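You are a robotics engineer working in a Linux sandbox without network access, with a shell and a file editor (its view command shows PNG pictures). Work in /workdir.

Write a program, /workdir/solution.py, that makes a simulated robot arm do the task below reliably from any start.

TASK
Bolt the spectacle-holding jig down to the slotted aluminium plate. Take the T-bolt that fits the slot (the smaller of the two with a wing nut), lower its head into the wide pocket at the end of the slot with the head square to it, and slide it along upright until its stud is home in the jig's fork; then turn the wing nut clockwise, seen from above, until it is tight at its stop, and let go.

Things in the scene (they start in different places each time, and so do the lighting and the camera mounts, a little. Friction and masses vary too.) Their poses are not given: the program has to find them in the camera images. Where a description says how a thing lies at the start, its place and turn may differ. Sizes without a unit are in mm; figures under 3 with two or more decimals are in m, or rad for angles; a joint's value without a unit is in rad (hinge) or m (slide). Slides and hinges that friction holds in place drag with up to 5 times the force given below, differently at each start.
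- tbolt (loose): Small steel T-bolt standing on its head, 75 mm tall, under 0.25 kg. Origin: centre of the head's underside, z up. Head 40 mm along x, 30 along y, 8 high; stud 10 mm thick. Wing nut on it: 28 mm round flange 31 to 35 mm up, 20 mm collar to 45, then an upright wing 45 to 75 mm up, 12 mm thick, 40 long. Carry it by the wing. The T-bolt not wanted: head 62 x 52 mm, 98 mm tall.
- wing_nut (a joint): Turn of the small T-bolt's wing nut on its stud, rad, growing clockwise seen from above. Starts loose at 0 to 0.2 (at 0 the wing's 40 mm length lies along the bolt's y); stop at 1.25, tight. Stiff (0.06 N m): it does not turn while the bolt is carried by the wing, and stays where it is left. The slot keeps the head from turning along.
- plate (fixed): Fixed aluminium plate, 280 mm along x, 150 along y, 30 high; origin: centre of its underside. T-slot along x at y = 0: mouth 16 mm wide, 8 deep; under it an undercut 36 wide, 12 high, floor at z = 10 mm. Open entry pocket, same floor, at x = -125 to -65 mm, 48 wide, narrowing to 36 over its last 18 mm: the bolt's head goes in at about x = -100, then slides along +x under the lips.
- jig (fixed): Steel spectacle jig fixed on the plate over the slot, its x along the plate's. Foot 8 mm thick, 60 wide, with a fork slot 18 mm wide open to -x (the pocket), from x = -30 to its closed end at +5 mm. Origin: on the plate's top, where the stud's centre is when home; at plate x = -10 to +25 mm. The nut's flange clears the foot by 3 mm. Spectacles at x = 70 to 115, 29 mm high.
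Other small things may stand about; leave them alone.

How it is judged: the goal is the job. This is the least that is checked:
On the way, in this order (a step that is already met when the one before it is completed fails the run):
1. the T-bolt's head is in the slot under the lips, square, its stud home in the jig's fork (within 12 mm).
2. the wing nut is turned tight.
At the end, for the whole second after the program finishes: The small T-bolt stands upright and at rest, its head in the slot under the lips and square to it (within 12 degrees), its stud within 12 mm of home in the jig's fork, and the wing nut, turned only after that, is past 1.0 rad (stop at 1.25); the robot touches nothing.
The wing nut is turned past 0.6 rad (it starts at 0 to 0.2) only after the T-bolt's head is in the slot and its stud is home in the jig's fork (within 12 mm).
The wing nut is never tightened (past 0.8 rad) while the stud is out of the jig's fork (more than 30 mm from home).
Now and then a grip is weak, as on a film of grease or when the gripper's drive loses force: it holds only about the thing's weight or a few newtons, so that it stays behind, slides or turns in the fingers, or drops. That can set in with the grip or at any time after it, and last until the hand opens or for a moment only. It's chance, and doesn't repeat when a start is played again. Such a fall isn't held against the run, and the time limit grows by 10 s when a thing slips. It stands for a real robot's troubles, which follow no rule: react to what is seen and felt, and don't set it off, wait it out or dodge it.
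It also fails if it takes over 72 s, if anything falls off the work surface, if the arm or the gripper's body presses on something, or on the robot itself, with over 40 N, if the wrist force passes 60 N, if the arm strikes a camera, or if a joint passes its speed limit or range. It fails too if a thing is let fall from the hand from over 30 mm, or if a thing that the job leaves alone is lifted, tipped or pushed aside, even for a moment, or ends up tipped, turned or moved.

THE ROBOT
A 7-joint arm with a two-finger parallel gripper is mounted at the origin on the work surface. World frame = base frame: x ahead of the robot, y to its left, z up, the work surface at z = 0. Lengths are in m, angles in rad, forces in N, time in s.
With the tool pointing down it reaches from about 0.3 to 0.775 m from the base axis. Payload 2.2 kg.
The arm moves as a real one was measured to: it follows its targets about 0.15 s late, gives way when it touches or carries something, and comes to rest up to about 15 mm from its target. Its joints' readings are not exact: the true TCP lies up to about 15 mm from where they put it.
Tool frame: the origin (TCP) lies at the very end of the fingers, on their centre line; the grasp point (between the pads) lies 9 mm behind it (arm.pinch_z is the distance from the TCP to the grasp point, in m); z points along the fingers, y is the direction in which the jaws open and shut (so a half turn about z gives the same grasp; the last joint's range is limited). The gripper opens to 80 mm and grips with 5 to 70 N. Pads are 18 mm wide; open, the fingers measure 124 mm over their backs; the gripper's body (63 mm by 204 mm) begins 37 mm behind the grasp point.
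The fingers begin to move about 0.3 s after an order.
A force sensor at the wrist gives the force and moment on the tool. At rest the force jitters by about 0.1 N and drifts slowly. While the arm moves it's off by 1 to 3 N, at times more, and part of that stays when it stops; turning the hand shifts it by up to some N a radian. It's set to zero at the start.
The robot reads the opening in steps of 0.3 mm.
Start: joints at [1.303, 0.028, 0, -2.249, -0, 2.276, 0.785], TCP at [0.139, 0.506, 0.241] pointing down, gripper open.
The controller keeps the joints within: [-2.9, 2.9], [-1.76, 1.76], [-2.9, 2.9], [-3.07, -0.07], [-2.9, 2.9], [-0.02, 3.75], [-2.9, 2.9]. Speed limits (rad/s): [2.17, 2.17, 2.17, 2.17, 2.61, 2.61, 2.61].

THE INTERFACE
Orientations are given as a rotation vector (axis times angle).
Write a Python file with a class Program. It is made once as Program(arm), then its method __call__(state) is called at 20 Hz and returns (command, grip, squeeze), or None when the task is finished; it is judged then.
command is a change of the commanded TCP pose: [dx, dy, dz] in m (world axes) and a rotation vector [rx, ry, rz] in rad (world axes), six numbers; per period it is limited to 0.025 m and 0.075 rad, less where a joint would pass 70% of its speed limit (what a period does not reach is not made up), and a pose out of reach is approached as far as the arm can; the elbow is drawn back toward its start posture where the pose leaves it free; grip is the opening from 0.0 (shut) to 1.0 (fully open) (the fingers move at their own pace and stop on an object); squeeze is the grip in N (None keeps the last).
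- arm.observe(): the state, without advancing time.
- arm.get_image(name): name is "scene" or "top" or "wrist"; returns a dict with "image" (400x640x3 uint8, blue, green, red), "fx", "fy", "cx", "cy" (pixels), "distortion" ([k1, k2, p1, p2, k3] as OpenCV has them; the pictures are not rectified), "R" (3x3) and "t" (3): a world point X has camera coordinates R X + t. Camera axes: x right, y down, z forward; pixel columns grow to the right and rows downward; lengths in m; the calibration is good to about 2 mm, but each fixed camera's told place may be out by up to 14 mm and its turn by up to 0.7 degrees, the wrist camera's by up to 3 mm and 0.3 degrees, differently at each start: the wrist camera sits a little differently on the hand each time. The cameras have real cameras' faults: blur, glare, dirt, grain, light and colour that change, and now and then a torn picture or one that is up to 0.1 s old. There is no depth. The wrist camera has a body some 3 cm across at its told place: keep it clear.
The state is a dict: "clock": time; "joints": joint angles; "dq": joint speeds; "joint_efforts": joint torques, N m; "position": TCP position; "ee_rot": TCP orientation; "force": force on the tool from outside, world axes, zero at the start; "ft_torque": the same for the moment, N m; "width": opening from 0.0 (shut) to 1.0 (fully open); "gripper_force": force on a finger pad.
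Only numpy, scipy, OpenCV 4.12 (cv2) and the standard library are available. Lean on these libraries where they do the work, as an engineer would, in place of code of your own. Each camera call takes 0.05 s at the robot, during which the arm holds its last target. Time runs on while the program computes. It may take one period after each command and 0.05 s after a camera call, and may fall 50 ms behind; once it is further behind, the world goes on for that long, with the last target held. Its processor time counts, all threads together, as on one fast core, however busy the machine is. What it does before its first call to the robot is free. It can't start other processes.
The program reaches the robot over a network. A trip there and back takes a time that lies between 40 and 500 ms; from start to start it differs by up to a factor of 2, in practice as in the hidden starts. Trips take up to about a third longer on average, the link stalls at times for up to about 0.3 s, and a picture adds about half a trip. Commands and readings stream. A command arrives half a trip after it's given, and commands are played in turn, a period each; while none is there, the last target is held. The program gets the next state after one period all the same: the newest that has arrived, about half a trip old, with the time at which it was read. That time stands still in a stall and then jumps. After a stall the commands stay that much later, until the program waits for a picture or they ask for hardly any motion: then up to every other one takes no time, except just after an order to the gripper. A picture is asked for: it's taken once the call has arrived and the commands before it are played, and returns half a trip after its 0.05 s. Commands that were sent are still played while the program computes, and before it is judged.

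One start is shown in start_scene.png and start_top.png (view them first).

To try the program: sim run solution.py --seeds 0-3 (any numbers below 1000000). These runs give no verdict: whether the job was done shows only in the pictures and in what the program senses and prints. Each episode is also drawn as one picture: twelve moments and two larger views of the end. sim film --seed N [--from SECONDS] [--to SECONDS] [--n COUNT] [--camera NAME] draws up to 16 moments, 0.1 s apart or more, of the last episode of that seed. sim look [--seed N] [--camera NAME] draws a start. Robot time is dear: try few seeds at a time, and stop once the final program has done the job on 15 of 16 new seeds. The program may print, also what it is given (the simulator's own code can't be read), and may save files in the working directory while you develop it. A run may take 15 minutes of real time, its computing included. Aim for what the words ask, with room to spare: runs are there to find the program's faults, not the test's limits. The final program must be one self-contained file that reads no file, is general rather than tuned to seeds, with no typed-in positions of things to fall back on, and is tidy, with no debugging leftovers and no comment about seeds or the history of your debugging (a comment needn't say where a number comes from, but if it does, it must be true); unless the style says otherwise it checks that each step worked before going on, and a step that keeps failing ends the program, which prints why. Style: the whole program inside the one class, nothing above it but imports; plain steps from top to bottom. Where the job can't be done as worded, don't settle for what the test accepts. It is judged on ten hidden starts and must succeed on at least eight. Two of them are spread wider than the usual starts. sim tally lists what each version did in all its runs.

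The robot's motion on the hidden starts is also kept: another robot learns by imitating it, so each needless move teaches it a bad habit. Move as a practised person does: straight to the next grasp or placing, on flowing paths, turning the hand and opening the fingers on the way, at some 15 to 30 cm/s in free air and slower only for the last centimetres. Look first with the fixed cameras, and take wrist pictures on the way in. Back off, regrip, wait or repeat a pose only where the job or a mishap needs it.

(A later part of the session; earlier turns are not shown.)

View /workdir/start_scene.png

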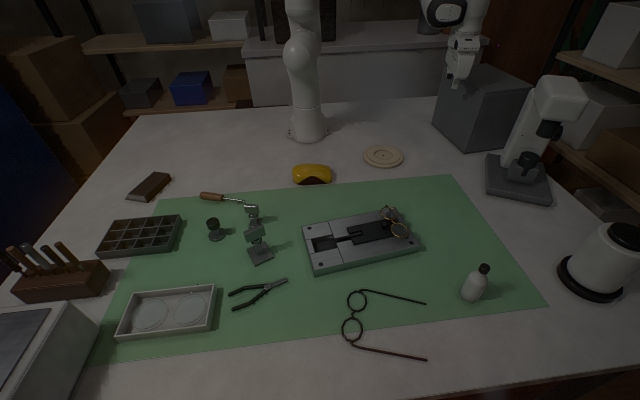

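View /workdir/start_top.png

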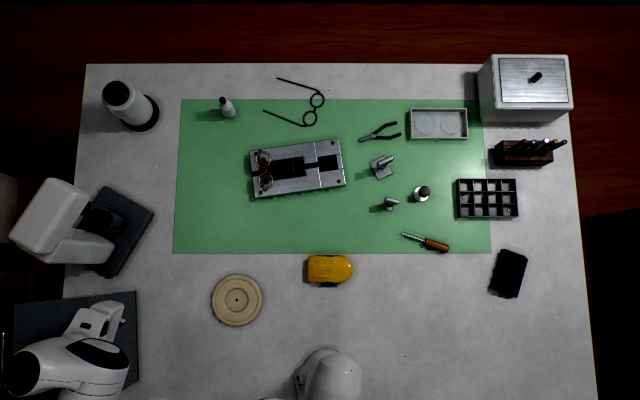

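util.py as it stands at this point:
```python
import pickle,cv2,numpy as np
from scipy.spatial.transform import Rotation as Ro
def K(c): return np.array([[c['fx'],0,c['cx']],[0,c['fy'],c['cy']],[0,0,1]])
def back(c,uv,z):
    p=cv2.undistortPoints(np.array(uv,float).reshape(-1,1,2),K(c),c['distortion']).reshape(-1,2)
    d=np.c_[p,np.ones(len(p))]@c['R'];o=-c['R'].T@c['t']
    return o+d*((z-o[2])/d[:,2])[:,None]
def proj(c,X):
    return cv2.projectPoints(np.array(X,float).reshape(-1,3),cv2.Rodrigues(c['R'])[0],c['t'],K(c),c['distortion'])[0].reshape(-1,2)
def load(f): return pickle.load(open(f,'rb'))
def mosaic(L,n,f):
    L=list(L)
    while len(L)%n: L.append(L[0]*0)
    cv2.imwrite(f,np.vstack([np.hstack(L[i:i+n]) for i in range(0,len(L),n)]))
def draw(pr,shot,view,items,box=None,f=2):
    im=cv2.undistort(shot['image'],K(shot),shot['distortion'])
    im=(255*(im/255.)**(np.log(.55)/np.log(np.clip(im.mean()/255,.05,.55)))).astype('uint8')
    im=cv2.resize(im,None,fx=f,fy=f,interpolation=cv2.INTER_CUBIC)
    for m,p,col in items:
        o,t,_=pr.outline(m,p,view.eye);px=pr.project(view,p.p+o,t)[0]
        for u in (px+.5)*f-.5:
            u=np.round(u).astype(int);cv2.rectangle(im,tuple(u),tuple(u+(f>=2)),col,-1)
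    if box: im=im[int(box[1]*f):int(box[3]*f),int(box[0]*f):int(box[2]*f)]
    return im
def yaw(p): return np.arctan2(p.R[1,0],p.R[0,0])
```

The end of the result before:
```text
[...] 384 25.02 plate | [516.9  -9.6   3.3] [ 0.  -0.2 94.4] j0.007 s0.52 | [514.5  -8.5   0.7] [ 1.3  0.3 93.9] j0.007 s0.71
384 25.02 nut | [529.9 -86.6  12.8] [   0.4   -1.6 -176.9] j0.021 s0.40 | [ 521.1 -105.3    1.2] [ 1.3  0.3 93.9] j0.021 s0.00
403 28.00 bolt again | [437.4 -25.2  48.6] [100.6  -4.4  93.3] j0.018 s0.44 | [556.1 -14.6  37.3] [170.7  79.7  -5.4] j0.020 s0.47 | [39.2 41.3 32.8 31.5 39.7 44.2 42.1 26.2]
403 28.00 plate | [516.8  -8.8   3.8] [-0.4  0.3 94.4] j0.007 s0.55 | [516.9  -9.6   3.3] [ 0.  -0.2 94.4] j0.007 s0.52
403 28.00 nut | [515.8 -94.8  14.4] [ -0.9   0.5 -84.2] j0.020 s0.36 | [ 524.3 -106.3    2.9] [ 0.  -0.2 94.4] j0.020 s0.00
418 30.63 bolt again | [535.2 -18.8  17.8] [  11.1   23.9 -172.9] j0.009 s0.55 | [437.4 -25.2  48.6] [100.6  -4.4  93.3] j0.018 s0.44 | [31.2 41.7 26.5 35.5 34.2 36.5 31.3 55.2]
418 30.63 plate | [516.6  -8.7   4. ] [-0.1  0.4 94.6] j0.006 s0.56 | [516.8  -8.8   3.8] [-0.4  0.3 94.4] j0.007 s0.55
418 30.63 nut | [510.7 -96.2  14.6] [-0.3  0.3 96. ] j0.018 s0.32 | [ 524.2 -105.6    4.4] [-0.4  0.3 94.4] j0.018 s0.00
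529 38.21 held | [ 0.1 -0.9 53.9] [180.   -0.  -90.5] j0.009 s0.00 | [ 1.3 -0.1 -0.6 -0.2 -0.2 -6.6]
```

```bash
cd /workdir; python3 - <<'E'
from util import *
out=[]
for s,ks in ((20,[3]),(22,[3,4,5,6,7])):
    L,N,S=load(f'data/r{s}.pkl')
    out+=[(255*(S[k][1]['image']/255)**.7).astype('uint8') for k in ks]
mosaic(out,3,'a.png')
E
sim tally | tail -3
```

View /workdir/a.png

View /workdir/pics/film_39_20.png

```text
version 5, dbg.py: 19 runs, on seeds 0-2,4-18; peak wrist force 20 N, highest fall 0 mm, largest shift of a thing to be left alone 0 mm
version 6, dbg.py: 3 runs, on seeds 20-22; peak wrist force 14 N, highest fall 75 mm, largest shift of a thing to be left alone 0 mm
The program as it stands hasn't run.
```

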